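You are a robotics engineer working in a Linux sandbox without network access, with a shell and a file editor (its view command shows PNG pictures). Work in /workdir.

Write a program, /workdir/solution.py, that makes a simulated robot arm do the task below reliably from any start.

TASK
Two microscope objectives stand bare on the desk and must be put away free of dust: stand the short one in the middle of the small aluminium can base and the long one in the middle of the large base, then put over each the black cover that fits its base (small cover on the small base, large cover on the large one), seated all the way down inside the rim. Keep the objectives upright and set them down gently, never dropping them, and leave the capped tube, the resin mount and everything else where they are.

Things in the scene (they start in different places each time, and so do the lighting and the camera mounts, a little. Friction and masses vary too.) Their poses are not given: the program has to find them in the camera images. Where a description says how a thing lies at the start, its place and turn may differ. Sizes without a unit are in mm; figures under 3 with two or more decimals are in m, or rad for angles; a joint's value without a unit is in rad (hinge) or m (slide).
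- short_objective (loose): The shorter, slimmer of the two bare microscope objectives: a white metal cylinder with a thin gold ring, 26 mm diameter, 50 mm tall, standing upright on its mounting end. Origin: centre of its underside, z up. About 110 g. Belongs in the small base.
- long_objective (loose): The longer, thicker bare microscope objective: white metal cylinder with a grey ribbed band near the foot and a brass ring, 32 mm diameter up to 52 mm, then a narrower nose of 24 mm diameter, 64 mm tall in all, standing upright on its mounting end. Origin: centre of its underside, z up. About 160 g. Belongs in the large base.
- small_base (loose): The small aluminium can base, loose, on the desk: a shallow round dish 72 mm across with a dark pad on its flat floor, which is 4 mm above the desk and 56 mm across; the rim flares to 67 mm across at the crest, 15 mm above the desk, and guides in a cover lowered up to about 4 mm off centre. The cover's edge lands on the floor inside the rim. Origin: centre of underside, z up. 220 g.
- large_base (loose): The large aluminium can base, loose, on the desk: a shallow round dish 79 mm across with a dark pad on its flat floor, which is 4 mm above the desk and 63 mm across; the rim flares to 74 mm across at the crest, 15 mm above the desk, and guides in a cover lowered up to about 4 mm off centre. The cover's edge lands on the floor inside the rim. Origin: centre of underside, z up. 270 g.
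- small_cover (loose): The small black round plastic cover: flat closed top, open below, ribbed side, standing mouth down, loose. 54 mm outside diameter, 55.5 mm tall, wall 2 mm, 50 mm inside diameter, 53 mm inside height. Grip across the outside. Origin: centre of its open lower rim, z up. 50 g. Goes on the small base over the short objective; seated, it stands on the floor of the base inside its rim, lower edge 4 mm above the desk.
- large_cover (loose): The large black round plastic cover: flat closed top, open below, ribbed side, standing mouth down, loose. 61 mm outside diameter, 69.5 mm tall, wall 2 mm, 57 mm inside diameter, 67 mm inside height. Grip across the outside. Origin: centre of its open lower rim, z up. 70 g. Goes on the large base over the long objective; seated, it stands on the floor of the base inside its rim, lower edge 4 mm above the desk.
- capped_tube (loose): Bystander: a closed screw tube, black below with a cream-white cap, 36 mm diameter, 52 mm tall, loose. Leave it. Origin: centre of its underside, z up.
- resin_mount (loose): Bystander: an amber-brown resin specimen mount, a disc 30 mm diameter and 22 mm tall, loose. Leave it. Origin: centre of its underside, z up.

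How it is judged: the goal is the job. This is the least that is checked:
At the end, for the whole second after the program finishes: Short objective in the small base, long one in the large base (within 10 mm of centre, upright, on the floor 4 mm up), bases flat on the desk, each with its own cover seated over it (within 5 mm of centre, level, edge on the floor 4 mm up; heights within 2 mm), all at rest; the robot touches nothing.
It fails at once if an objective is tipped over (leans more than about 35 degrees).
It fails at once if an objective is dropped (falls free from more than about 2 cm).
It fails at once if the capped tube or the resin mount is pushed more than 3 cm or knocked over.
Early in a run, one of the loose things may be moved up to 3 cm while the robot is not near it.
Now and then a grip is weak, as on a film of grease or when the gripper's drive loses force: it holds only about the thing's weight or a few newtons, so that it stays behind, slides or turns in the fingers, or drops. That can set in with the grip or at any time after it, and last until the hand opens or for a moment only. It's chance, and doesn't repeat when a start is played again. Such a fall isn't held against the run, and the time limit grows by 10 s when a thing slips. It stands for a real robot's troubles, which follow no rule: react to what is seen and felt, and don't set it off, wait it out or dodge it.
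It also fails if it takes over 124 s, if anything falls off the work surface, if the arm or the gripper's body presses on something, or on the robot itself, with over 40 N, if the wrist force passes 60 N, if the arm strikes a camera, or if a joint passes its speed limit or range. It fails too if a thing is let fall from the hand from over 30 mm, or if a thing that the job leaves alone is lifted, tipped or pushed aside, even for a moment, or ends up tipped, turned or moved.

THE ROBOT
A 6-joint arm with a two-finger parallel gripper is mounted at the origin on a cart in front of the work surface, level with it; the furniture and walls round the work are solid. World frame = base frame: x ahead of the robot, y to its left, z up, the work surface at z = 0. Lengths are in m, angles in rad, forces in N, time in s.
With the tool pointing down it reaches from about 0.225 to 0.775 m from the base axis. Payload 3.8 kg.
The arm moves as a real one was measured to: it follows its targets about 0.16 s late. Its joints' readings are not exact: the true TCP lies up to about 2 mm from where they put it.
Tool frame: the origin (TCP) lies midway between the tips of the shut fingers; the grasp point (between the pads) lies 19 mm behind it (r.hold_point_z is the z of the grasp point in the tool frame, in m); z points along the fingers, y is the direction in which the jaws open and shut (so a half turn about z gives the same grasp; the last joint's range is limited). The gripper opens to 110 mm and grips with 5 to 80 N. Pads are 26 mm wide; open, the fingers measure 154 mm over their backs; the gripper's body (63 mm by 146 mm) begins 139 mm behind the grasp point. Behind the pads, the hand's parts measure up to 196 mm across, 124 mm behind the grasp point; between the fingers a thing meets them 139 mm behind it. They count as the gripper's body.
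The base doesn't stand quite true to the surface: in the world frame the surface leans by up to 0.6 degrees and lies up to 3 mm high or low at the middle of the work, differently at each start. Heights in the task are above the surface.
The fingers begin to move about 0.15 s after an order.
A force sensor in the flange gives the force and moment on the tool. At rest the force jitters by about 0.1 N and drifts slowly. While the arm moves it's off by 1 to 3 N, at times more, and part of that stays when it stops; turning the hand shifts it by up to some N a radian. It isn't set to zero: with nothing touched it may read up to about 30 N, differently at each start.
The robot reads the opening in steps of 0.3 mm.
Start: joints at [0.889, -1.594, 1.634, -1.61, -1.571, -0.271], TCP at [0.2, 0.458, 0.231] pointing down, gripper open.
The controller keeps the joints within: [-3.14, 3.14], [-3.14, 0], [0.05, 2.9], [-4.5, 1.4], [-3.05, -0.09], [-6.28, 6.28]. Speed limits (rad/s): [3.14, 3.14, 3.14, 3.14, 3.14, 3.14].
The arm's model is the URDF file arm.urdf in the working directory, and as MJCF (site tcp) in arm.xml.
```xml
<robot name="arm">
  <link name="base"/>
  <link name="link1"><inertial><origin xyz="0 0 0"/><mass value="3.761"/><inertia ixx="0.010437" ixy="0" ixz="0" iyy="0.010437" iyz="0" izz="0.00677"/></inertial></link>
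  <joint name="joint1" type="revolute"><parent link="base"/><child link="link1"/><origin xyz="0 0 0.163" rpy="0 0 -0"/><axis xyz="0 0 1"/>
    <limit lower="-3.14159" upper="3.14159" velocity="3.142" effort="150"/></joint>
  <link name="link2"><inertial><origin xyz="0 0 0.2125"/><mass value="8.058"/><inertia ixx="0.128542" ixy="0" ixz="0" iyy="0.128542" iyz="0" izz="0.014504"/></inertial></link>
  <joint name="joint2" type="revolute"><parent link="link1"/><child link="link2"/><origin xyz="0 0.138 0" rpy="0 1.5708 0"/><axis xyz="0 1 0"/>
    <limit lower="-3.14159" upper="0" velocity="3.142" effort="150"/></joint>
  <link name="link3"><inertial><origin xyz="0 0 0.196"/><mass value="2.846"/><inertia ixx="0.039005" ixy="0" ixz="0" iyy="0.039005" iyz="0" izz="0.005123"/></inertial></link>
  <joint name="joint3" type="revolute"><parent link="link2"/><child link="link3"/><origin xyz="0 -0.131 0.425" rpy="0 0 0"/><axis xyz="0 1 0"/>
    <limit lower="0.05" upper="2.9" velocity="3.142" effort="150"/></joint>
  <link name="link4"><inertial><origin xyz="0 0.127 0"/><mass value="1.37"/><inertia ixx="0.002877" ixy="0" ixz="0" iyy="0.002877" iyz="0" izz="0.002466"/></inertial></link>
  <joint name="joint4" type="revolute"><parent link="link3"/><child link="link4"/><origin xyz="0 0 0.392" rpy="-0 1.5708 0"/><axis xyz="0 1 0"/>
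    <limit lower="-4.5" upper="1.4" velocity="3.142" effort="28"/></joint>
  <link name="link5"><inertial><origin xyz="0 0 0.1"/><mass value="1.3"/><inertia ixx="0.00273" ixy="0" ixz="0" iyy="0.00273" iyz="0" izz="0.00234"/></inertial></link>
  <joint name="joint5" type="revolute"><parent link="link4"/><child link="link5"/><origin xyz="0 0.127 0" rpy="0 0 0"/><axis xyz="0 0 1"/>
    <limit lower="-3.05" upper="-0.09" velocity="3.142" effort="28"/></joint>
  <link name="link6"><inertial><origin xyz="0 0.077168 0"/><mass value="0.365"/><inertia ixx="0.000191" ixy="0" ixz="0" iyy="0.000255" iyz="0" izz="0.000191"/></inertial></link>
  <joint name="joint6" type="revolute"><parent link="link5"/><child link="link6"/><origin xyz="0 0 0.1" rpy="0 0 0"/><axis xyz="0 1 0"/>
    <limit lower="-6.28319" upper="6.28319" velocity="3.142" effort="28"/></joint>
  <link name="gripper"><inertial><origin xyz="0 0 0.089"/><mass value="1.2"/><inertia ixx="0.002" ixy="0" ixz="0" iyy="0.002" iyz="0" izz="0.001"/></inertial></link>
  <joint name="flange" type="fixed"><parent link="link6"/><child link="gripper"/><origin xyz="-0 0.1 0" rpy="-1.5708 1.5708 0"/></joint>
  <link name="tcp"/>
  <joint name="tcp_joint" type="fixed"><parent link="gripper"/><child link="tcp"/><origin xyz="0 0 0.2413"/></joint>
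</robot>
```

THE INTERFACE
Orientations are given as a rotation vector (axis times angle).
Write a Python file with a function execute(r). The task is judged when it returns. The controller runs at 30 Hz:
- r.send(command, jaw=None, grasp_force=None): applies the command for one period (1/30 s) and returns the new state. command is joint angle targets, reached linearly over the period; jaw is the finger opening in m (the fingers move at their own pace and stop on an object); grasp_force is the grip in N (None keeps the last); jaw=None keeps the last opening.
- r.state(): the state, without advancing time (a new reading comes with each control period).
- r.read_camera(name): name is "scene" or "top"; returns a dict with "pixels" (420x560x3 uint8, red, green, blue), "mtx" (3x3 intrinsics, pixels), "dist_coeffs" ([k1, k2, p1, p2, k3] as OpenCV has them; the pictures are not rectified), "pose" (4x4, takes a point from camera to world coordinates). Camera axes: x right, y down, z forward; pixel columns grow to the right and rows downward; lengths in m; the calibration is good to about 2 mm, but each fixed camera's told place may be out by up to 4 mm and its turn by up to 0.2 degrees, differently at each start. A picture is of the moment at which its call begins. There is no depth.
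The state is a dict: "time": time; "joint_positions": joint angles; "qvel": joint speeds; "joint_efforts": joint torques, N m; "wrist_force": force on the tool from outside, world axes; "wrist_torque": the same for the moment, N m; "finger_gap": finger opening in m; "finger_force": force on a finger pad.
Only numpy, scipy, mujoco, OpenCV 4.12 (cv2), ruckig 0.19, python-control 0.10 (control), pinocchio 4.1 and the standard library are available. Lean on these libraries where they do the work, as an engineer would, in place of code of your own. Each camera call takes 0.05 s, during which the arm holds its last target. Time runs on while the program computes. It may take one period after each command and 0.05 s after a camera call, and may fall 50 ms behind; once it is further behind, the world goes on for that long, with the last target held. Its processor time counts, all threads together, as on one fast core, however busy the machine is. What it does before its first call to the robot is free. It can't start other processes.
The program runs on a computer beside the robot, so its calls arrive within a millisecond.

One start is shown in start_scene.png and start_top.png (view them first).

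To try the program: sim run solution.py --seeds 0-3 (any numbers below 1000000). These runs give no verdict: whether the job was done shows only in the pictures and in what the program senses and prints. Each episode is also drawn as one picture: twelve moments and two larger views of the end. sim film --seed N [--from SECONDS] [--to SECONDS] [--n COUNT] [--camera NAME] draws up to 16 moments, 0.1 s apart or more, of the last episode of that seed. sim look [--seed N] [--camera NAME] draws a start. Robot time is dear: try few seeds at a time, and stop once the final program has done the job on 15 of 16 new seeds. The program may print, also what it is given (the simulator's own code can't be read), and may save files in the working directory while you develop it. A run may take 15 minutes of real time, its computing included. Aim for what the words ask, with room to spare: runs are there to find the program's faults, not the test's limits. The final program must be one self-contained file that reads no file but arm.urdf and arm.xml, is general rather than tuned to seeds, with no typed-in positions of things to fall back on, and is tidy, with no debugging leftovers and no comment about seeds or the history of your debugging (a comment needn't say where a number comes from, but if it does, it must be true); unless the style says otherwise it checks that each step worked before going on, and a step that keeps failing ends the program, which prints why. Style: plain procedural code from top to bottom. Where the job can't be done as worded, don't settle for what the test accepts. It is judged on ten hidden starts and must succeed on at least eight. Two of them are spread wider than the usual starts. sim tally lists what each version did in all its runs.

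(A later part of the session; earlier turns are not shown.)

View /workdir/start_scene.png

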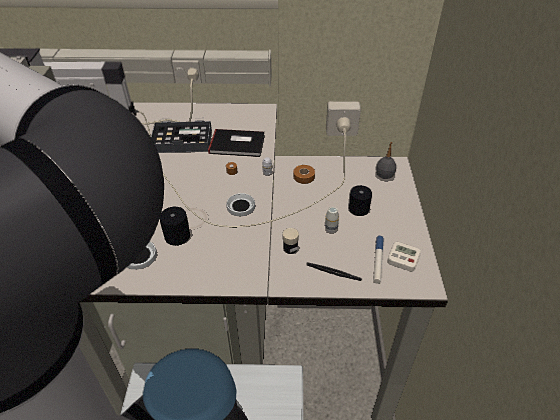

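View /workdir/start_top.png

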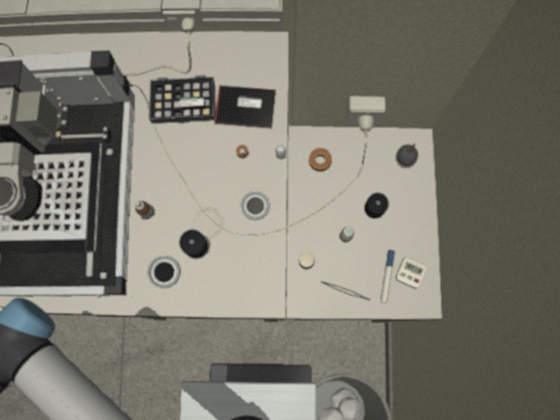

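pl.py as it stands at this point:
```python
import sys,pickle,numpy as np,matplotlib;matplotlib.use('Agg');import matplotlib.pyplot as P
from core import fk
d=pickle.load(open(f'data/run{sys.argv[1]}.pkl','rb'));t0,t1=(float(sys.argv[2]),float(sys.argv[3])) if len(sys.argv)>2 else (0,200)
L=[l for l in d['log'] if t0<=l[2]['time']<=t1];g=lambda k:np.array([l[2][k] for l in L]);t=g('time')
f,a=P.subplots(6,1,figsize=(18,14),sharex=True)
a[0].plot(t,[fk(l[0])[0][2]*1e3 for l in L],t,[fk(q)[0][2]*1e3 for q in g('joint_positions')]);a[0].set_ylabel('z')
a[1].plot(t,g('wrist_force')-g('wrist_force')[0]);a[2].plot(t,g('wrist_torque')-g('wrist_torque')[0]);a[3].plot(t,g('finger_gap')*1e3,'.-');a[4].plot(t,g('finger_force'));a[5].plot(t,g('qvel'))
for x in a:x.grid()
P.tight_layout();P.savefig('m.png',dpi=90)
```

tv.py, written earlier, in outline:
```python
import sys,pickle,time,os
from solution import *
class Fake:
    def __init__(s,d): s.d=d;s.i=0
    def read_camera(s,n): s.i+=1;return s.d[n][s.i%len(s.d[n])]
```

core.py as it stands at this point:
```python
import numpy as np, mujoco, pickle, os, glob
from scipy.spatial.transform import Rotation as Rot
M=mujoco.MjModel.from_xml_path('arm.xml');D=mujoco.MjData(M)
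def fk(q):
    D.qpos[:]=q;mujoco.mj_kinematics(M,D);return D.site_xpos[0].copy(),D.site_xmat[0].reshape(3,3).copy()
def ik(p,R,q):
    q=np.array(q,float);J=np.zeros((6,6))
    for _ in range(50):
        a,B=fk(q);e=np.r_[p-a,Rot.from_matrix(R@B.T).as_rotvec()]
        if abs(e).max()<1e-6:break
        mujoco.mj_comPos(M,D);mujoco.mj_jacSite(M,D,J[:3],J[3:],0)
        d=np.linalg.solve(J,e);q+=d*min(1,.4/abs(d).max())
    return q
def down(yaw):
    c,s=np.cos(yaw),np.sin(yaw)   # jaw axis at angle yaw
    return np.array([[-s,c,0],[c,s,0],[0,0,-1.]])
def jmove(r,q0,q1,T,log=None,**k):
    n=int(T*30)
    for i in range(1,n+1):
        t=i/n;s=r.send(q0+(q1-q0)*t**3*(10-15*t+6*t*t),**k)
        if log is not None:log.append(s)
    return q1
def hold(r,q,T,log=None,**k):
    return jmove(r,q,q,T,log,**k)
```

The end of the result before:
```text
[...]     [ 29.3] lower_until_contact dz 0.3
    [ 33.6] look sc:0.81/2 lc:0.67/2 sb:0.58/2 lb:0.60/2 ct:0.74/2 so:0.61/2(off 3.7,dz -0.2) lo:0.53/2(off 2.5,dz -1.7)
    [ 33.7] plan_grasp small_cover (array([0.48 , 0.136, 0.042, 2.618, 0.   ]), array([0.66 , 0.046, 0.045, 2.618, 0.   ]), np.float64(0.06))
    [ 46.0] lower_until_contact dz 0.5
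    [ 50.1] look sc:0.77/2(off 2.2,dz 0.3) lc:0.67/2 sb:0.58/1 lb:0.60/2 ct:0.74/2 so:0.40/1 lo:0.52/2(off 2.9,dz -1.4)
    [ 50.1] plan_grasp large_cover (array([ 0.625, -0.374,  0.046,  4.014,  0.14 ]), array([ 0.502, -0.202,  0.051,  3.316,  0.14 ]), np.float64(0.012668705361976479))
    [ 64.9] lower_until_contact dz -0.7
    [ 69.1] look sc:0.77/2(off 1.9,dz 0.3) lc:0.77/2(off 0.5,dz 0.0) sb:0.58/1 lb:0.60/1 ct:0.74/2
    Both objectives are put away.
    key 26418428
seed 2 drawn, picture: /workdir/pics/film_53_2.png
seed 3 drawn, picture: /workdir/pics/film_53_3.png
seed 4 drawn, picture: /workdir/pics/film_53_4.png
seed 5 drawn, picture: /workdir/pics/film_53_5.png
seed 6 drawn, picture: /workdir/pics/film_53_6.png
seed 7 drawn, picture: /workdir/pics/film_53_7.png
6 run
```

```bash
cd /workdir; python3 pl.py 5 4 33
```

View /workdir/m.png

View /workdir/pics/film_53_5.png

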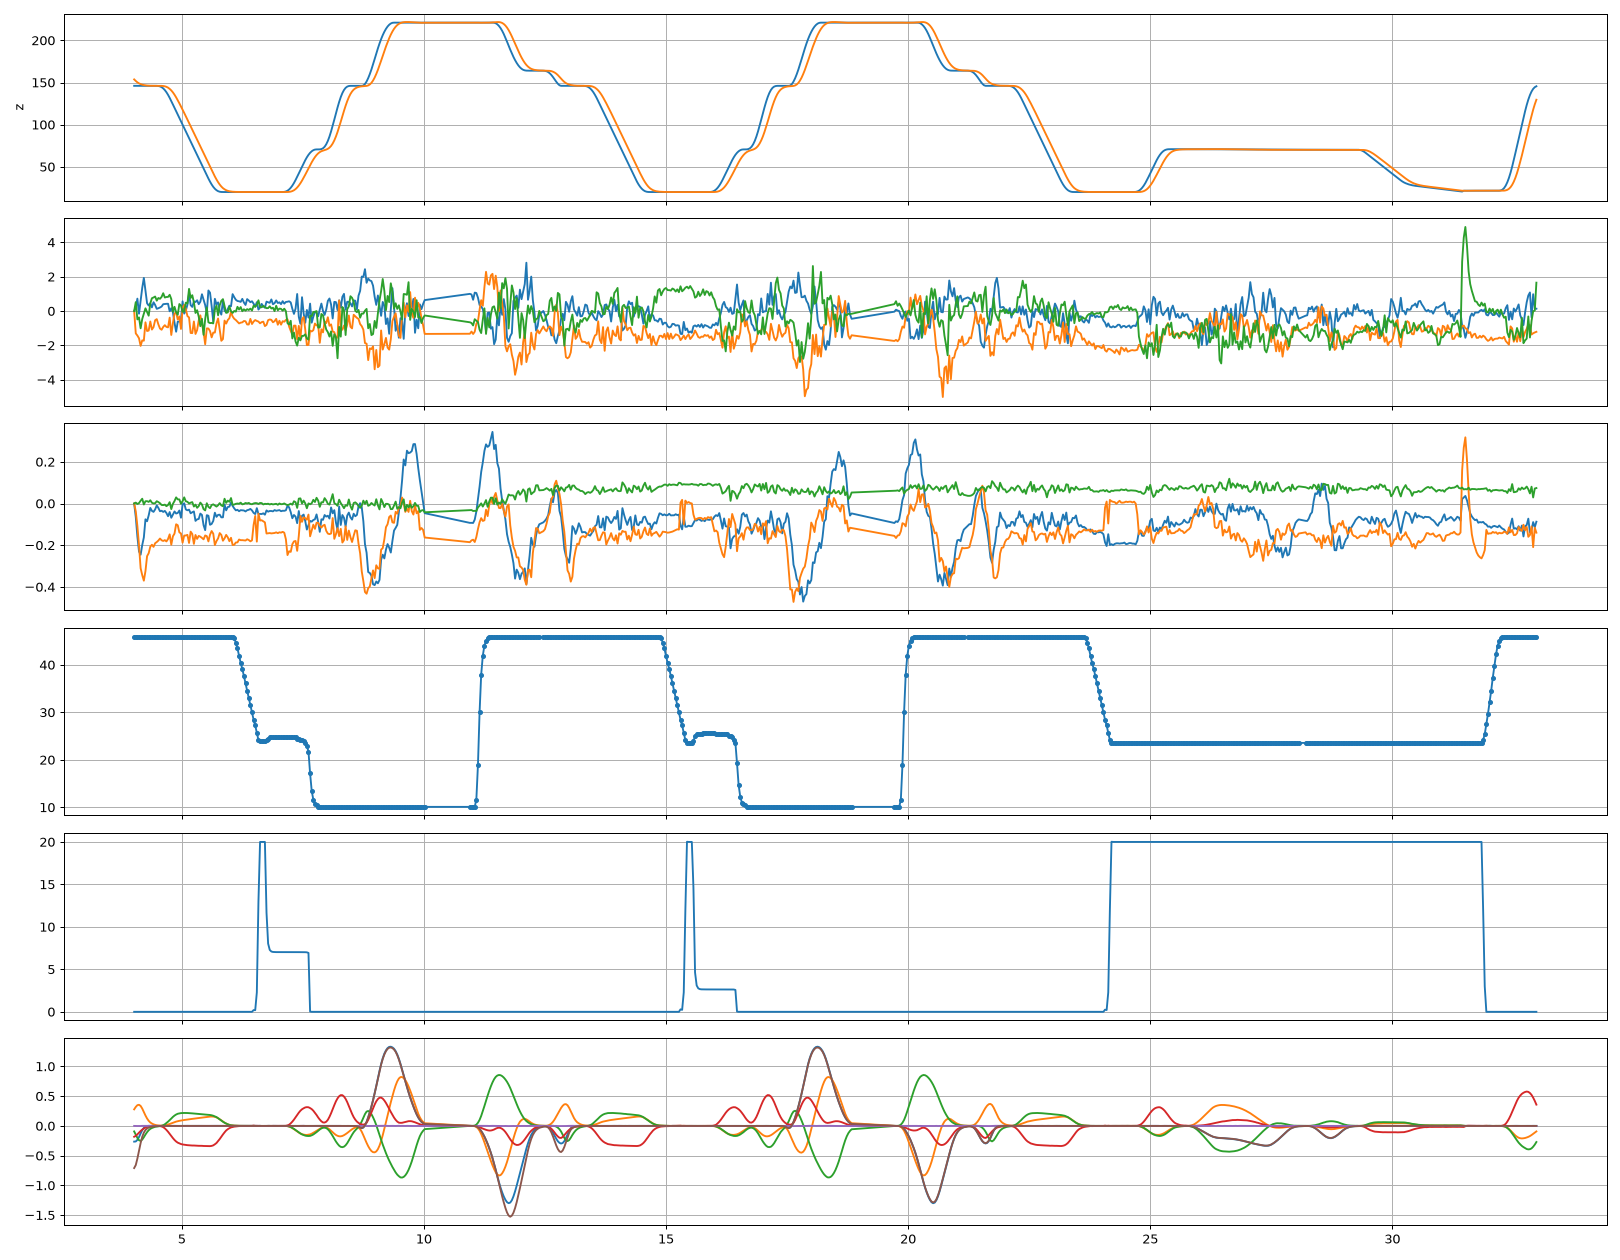

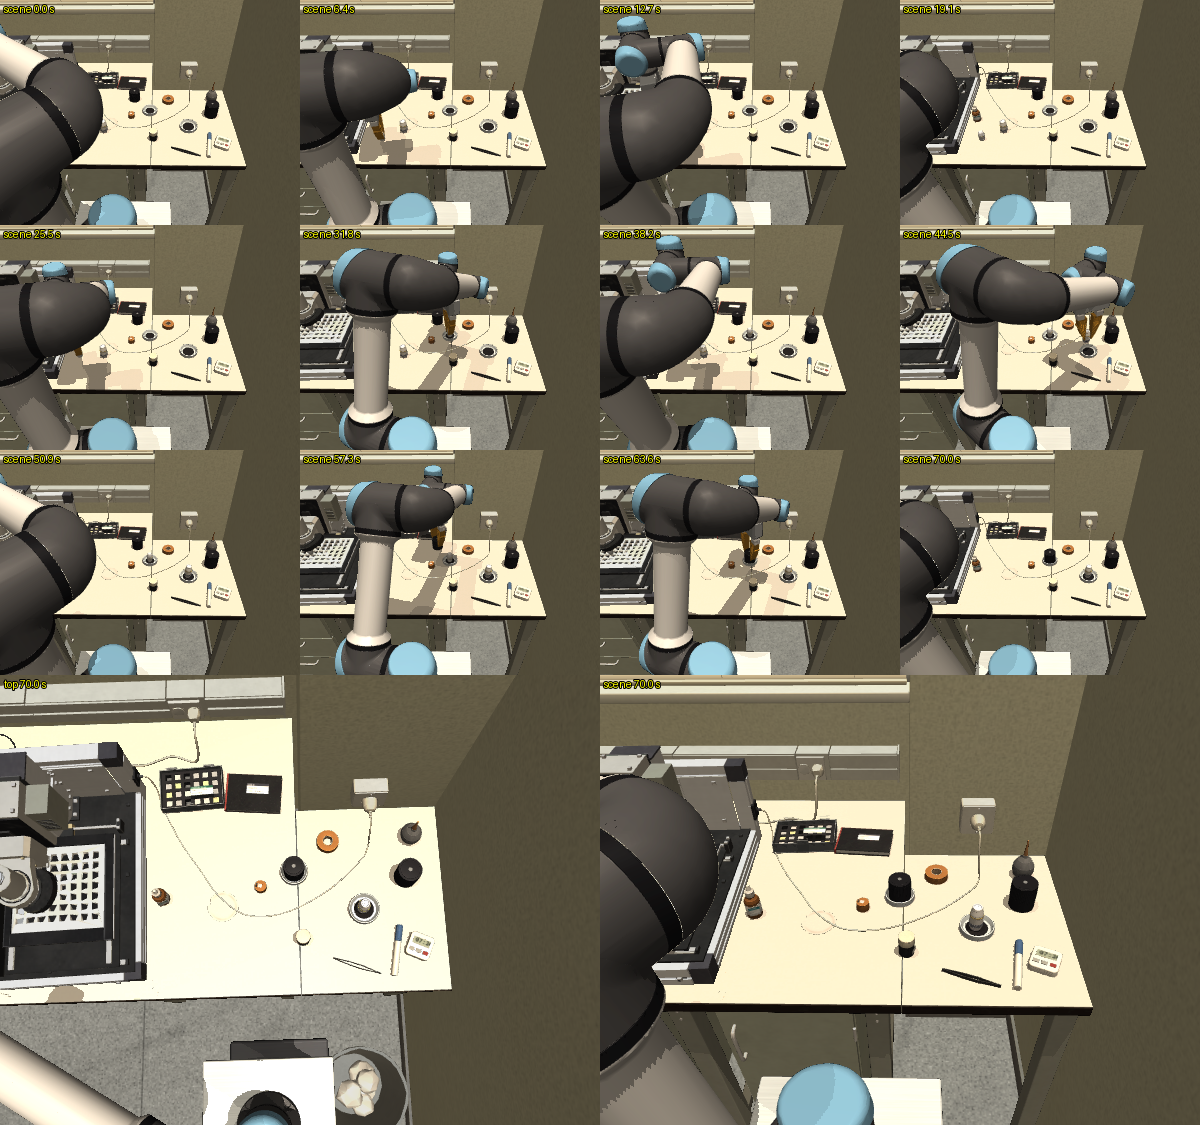

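```bash
cd /workdir; cat > acc.py <<'E'
import sys
from tv import *
from core import fk
for s in sys.argv[1:]:
    d=pickle.load(open(f'data/run{s}.pkl','rb'));C=d['cells'];T=[t for t,n in d['ev'] if n=='look'];tl=np.array([l[2]['time'] for l in d['log']])
    out=[]
    for tc in [t for t,n in d['ev'] if n=='lower_until_contact']:
        i=np.searchsorted(T,tc)
        if i>=len(T):continue
        j=np.searchsorted(tl,tc)-1;p,R=fk(d['log'][j][0]);p=p-.0189*R[:,2];a,b=C[i-1],C[i]
        for k in COVERS:
            if k in b['things'] and np.linalg.norm(b['things'][k]['xy']-p[:2])<.015 and np.linalg.norm(a['things'][k]['xy']-p[:2])>.02:
                a=dict(a,cams=b['cams'],plane=b['plane']);B=a['things'][BASE_OF[k]];triangulate(a,B)
                F=np.array([l[2]['wrist_force'] for l in d['log'][j-60:j]]);F-=F[:10].mean(0)
                out.append(f"{k[0]}: cover-hand {(b['things'][k]['xy']-p[:2])*1e3} base moved {(b['things'][BASE_OF[k]]['xy']-B['xy'])*1e3} Flat {np.linalg.norm(F[:-12,:2],axis=1).max():.1f}")
    c=C[1];print(s,*out,'desk dz',[round(height_error(c,c['things'][o])*1e3,1) for o in OBJECTIVES for c in C[:1]])
E
python3 acc.py 0 1 2 3 4 5 6 7
```

```text
0 s: cover-hand [-0.07 -1.34] base moved [0. 0.] Flat 1.2 l: cover-hand [-0.27 -1.48] base moved [0. 0.] Flat 0.9 desk dz [np.float64(1.3), np.float64(-0.4)]
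1 s: cover-hand [ 0.37 -0.46] base moved [0. 0.] Flat 1.4 l: cover-hand [0.54 0.29] base moved [0. 0.] Flat 1.1 desk dz [np.float64(2.3), np.float64(-2.0)]
2 s: cover-hand [-0.18 -0.11] base moved [-1.28  0.56] Flat 1.1 l: cover-hand [0.   0.92] base moved [-1.45  0.61] Flat 1.4 desk dz [np.float64(-2.6), np.float64(-1.8)]
3 s: cover-hand [1.62 0.31] base moved [-0.46  0.07] Flat 0.9 l: cover-hand [0.94 0.55] base moved [-0.28  0.34] Flat 0.8 desk dz [np.float64(2.0), np.float64(-0.8)]
4 s: cover-hand [-0.35  1.42] base moved [-0.26  0.35] Flat 1.1 l: cover-hand [-0.56  0.39] base moved [-0.06  0.13] Flat 1.0 desk dz [np.float64(0.5), np.float64(0.1)]
5 s: cover-hand [-0.4  -0.52] base moved [-0.49 -0.  ] Flat 1.1 desk dz [np.float64(1.9), np.float64(0.8)]
6 s: cover-hand [ 0.89 -0.61] base moved [-0.08 -0.41] Flat 1.4 l: cover-hand [ 0.48 -0.31] base moved [-0.06  0.08] Flat 1.2 desk dz [np.float64(1.0), np.float64(-0.2)]
7 s: cover-hand [1.21 0.22] base moved [-1.02  0.29] Flat 1.0 l: cover-hand [-0.68 -0.3 ] base moved [-0.99  0.05] Flat 1.3 desk dz [np.float64(0.2), np.float64(-0.6)]
```

```bash
cd /workdir; cat > tc3.py <<'E'
from tv import *
D=[]
for s in list(range(18))+[23]:
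    cell=new_cell();look(Fake(pickle.load(open(f'data/s{s}.pkl','rb'))),cell);D.append((0,cell))
for s in range(8):
    d=pickle.load(open(f'data/run{s}.pkl','rb'));T=[t for t,n in d['ev'] if n=='look']
    i=max(i for i,c in enumerate(d['cells']) if all(offset_from_base(c,k)>.03 for k in COVERS))
    c=new_cell();c.update(d['cells'][i]);c['views']={n:make_view(c,n,[x for t,m,x in d['shots'] if m==n and t<=T[i]][-2:]) for n in('top','scene')};D.append((1,c))
def ev(n,cue,lab):
    o=OBJECTIVES[1-OBJECTIVES.index(n)];s=''
    for g in(0,1):
        E=[]
        for k,cell in D:
            if k!=g:continue
            t=cell['things'][n];near=grid_around(t['xy'],.004,.0005).reshape(-1,2);sc=rate(cell,cell['views'],[cue],near,t['z'])
            w=np.maximum(sc-sc.max()+.15*(sc.max()-np.median(sc)),0);a=cell['cams'][cue[0]]['pos'][:2]-t['xy'];a/=np.linalg.norm(a);d=(w@near/w.sum()-t['xy'])*1e3
            E.append((d@a,d@[-a[1],a[0]],sc[len(sc)//2]))
        E=np.array(E);s+=f' | {E.mean(0)} {E.std(0)[:2]} min {E[:,2].min():.2f}'
    print(n[:5],lab,s)
for n in OBJECTIVES:
    for i,c in enumerate(MODEL[n]): ev(n,c,f'cue{i}')
n='long_objective';band=lambda z:arc(16,z,-75,75,10)
for a,b in((27,19),(26,20),(25,18),(23,16),(29,22)): ev(n,('scene','light',band(a),band(b),.12,1),f'band {a} {b}')
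for n in OBJECTIVES:
    r_,h=SIZE[n]
    for lo in (10,30): ev(n,('scene','light',flanks(r_+2.5,lo,h-14,6),flanks(r_-2.5,lo,h-14,6),.3,1),f'flank {lo}')
    ev(n,('top','light',arc(4,h),arc(r_,h/2,-60,60),.35,1),'face vs side')
E
python3 tc3.py
```

```text
short cue0  | [ 0.08 -0.1   0.7 ] [0.67 0.68] min 0.59 | [-0.2   0.11  0.78] [0.6 0.5] min 0.69
short cue1  | [-0.18  0.07  0.74] [0.66 0.38] min 0.61 | [ 0.07 -0.05  0.72] [0.32 0.59] min 0.55
short cue2  | [ 0.65 -0.1   0.53] [1.98 0.61] min 0.39 | [0.43 0.21 0.53] [1.8  0.29] min 0.45
short cue3  | [-1.   -0.03  0.45] [1.05 0.31] min 0.30 | [-1.33 -2.87 -0.08] [2.57 1.81] min -0.19
long_ cue0  | [-0.03  0.2   0.59] [0.67 0.55] min 0.34 | [-1.23 -0.02  0.75] [0.44 0.42] min 0.61
long_ cue1  | [ 0.07 -0.08  0.71] [0.64 0.29] min 0.49 | [ 1.15 -0.27  0.61] [0.55 0.37] min 0.37
long_ cue2  | [ 0.07 -0.22  0.6 ] [0.85 0.97] min 0.46 | [0.8  1.01 0.58] [1.02 0.54] min 0.42
long_ cue3  | [ 0.74 -0.29  0.21] [2.36 1.55] min 0.01 | [ 0.26  0.41 -0.25] [1.07 3.38] min -0.54
long_ band 27 19  | [-0.2  -0.12  0.73] [1.73 1.2 ] min -0.44 | [1.11 0.14 0.86] [1.11 1.05] min 0.72
long_ band 26 20  | [ 0.1  -0.1   0.72] [1.47 1.19] min -0.35 | [0.93 0.01 0.83] [0.97 0.56] min 0.66
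long_ band 25 18  | [-1.46 -0.11  0.66] [1.42 1.25] min -0.29 | [-0.53  0.07  0.84] [1.   0.54] min 0.69
long_ band 23 16  | [-3.09 -0.24  0.34] [0.93 1.35] min -0.51 | [-2.51  0.04  0.68] [0.8  0.64] min 0.32
long_ band 29 22  | [ 1.8  -0.45  0.67] [1.69 0.95] min -0.19 | [3.05 0.3  0.65] [0.56 0.38] min 0.36
short flank 10  | [1.37 0.08 0.85] [0.95 0.31] min 0.54 | [-3.36  0.49  0.35] [1.16 1.45] min 0.13
short flank 30  | [0.85 0.18 0.83] [0.96 0.42] min 0.48 | [-1.86 -0.08  0.42] [2.41 0.48] min 0.01
short face vs side  | [ 0.94 -0.06  0.88] [0.46 0.79] min 0.80 | [ 3.78 -0.17  0.92] [0.67 0.69] min 0.87
long_ flank 10  | [ 0.88 -0.1   0.85] [1.6  0.59] min 0.48 | [-2.87 -0.32  0.5 ] [1.28 0.53] min 0.19
long_ flank 30  | [ 2.09 -0.02  0.85] [1.35 0.51] min 0.51 | [-0.98 -0.04  0.71] [2.36 0.58] min 0.48
long_ face vs side  | [-0.56  0.07  0.9 ] [1.13 1.09] min 0.78 | [ 3.99 -0.11  0.93] [0.48 0.77] min 0.86
```

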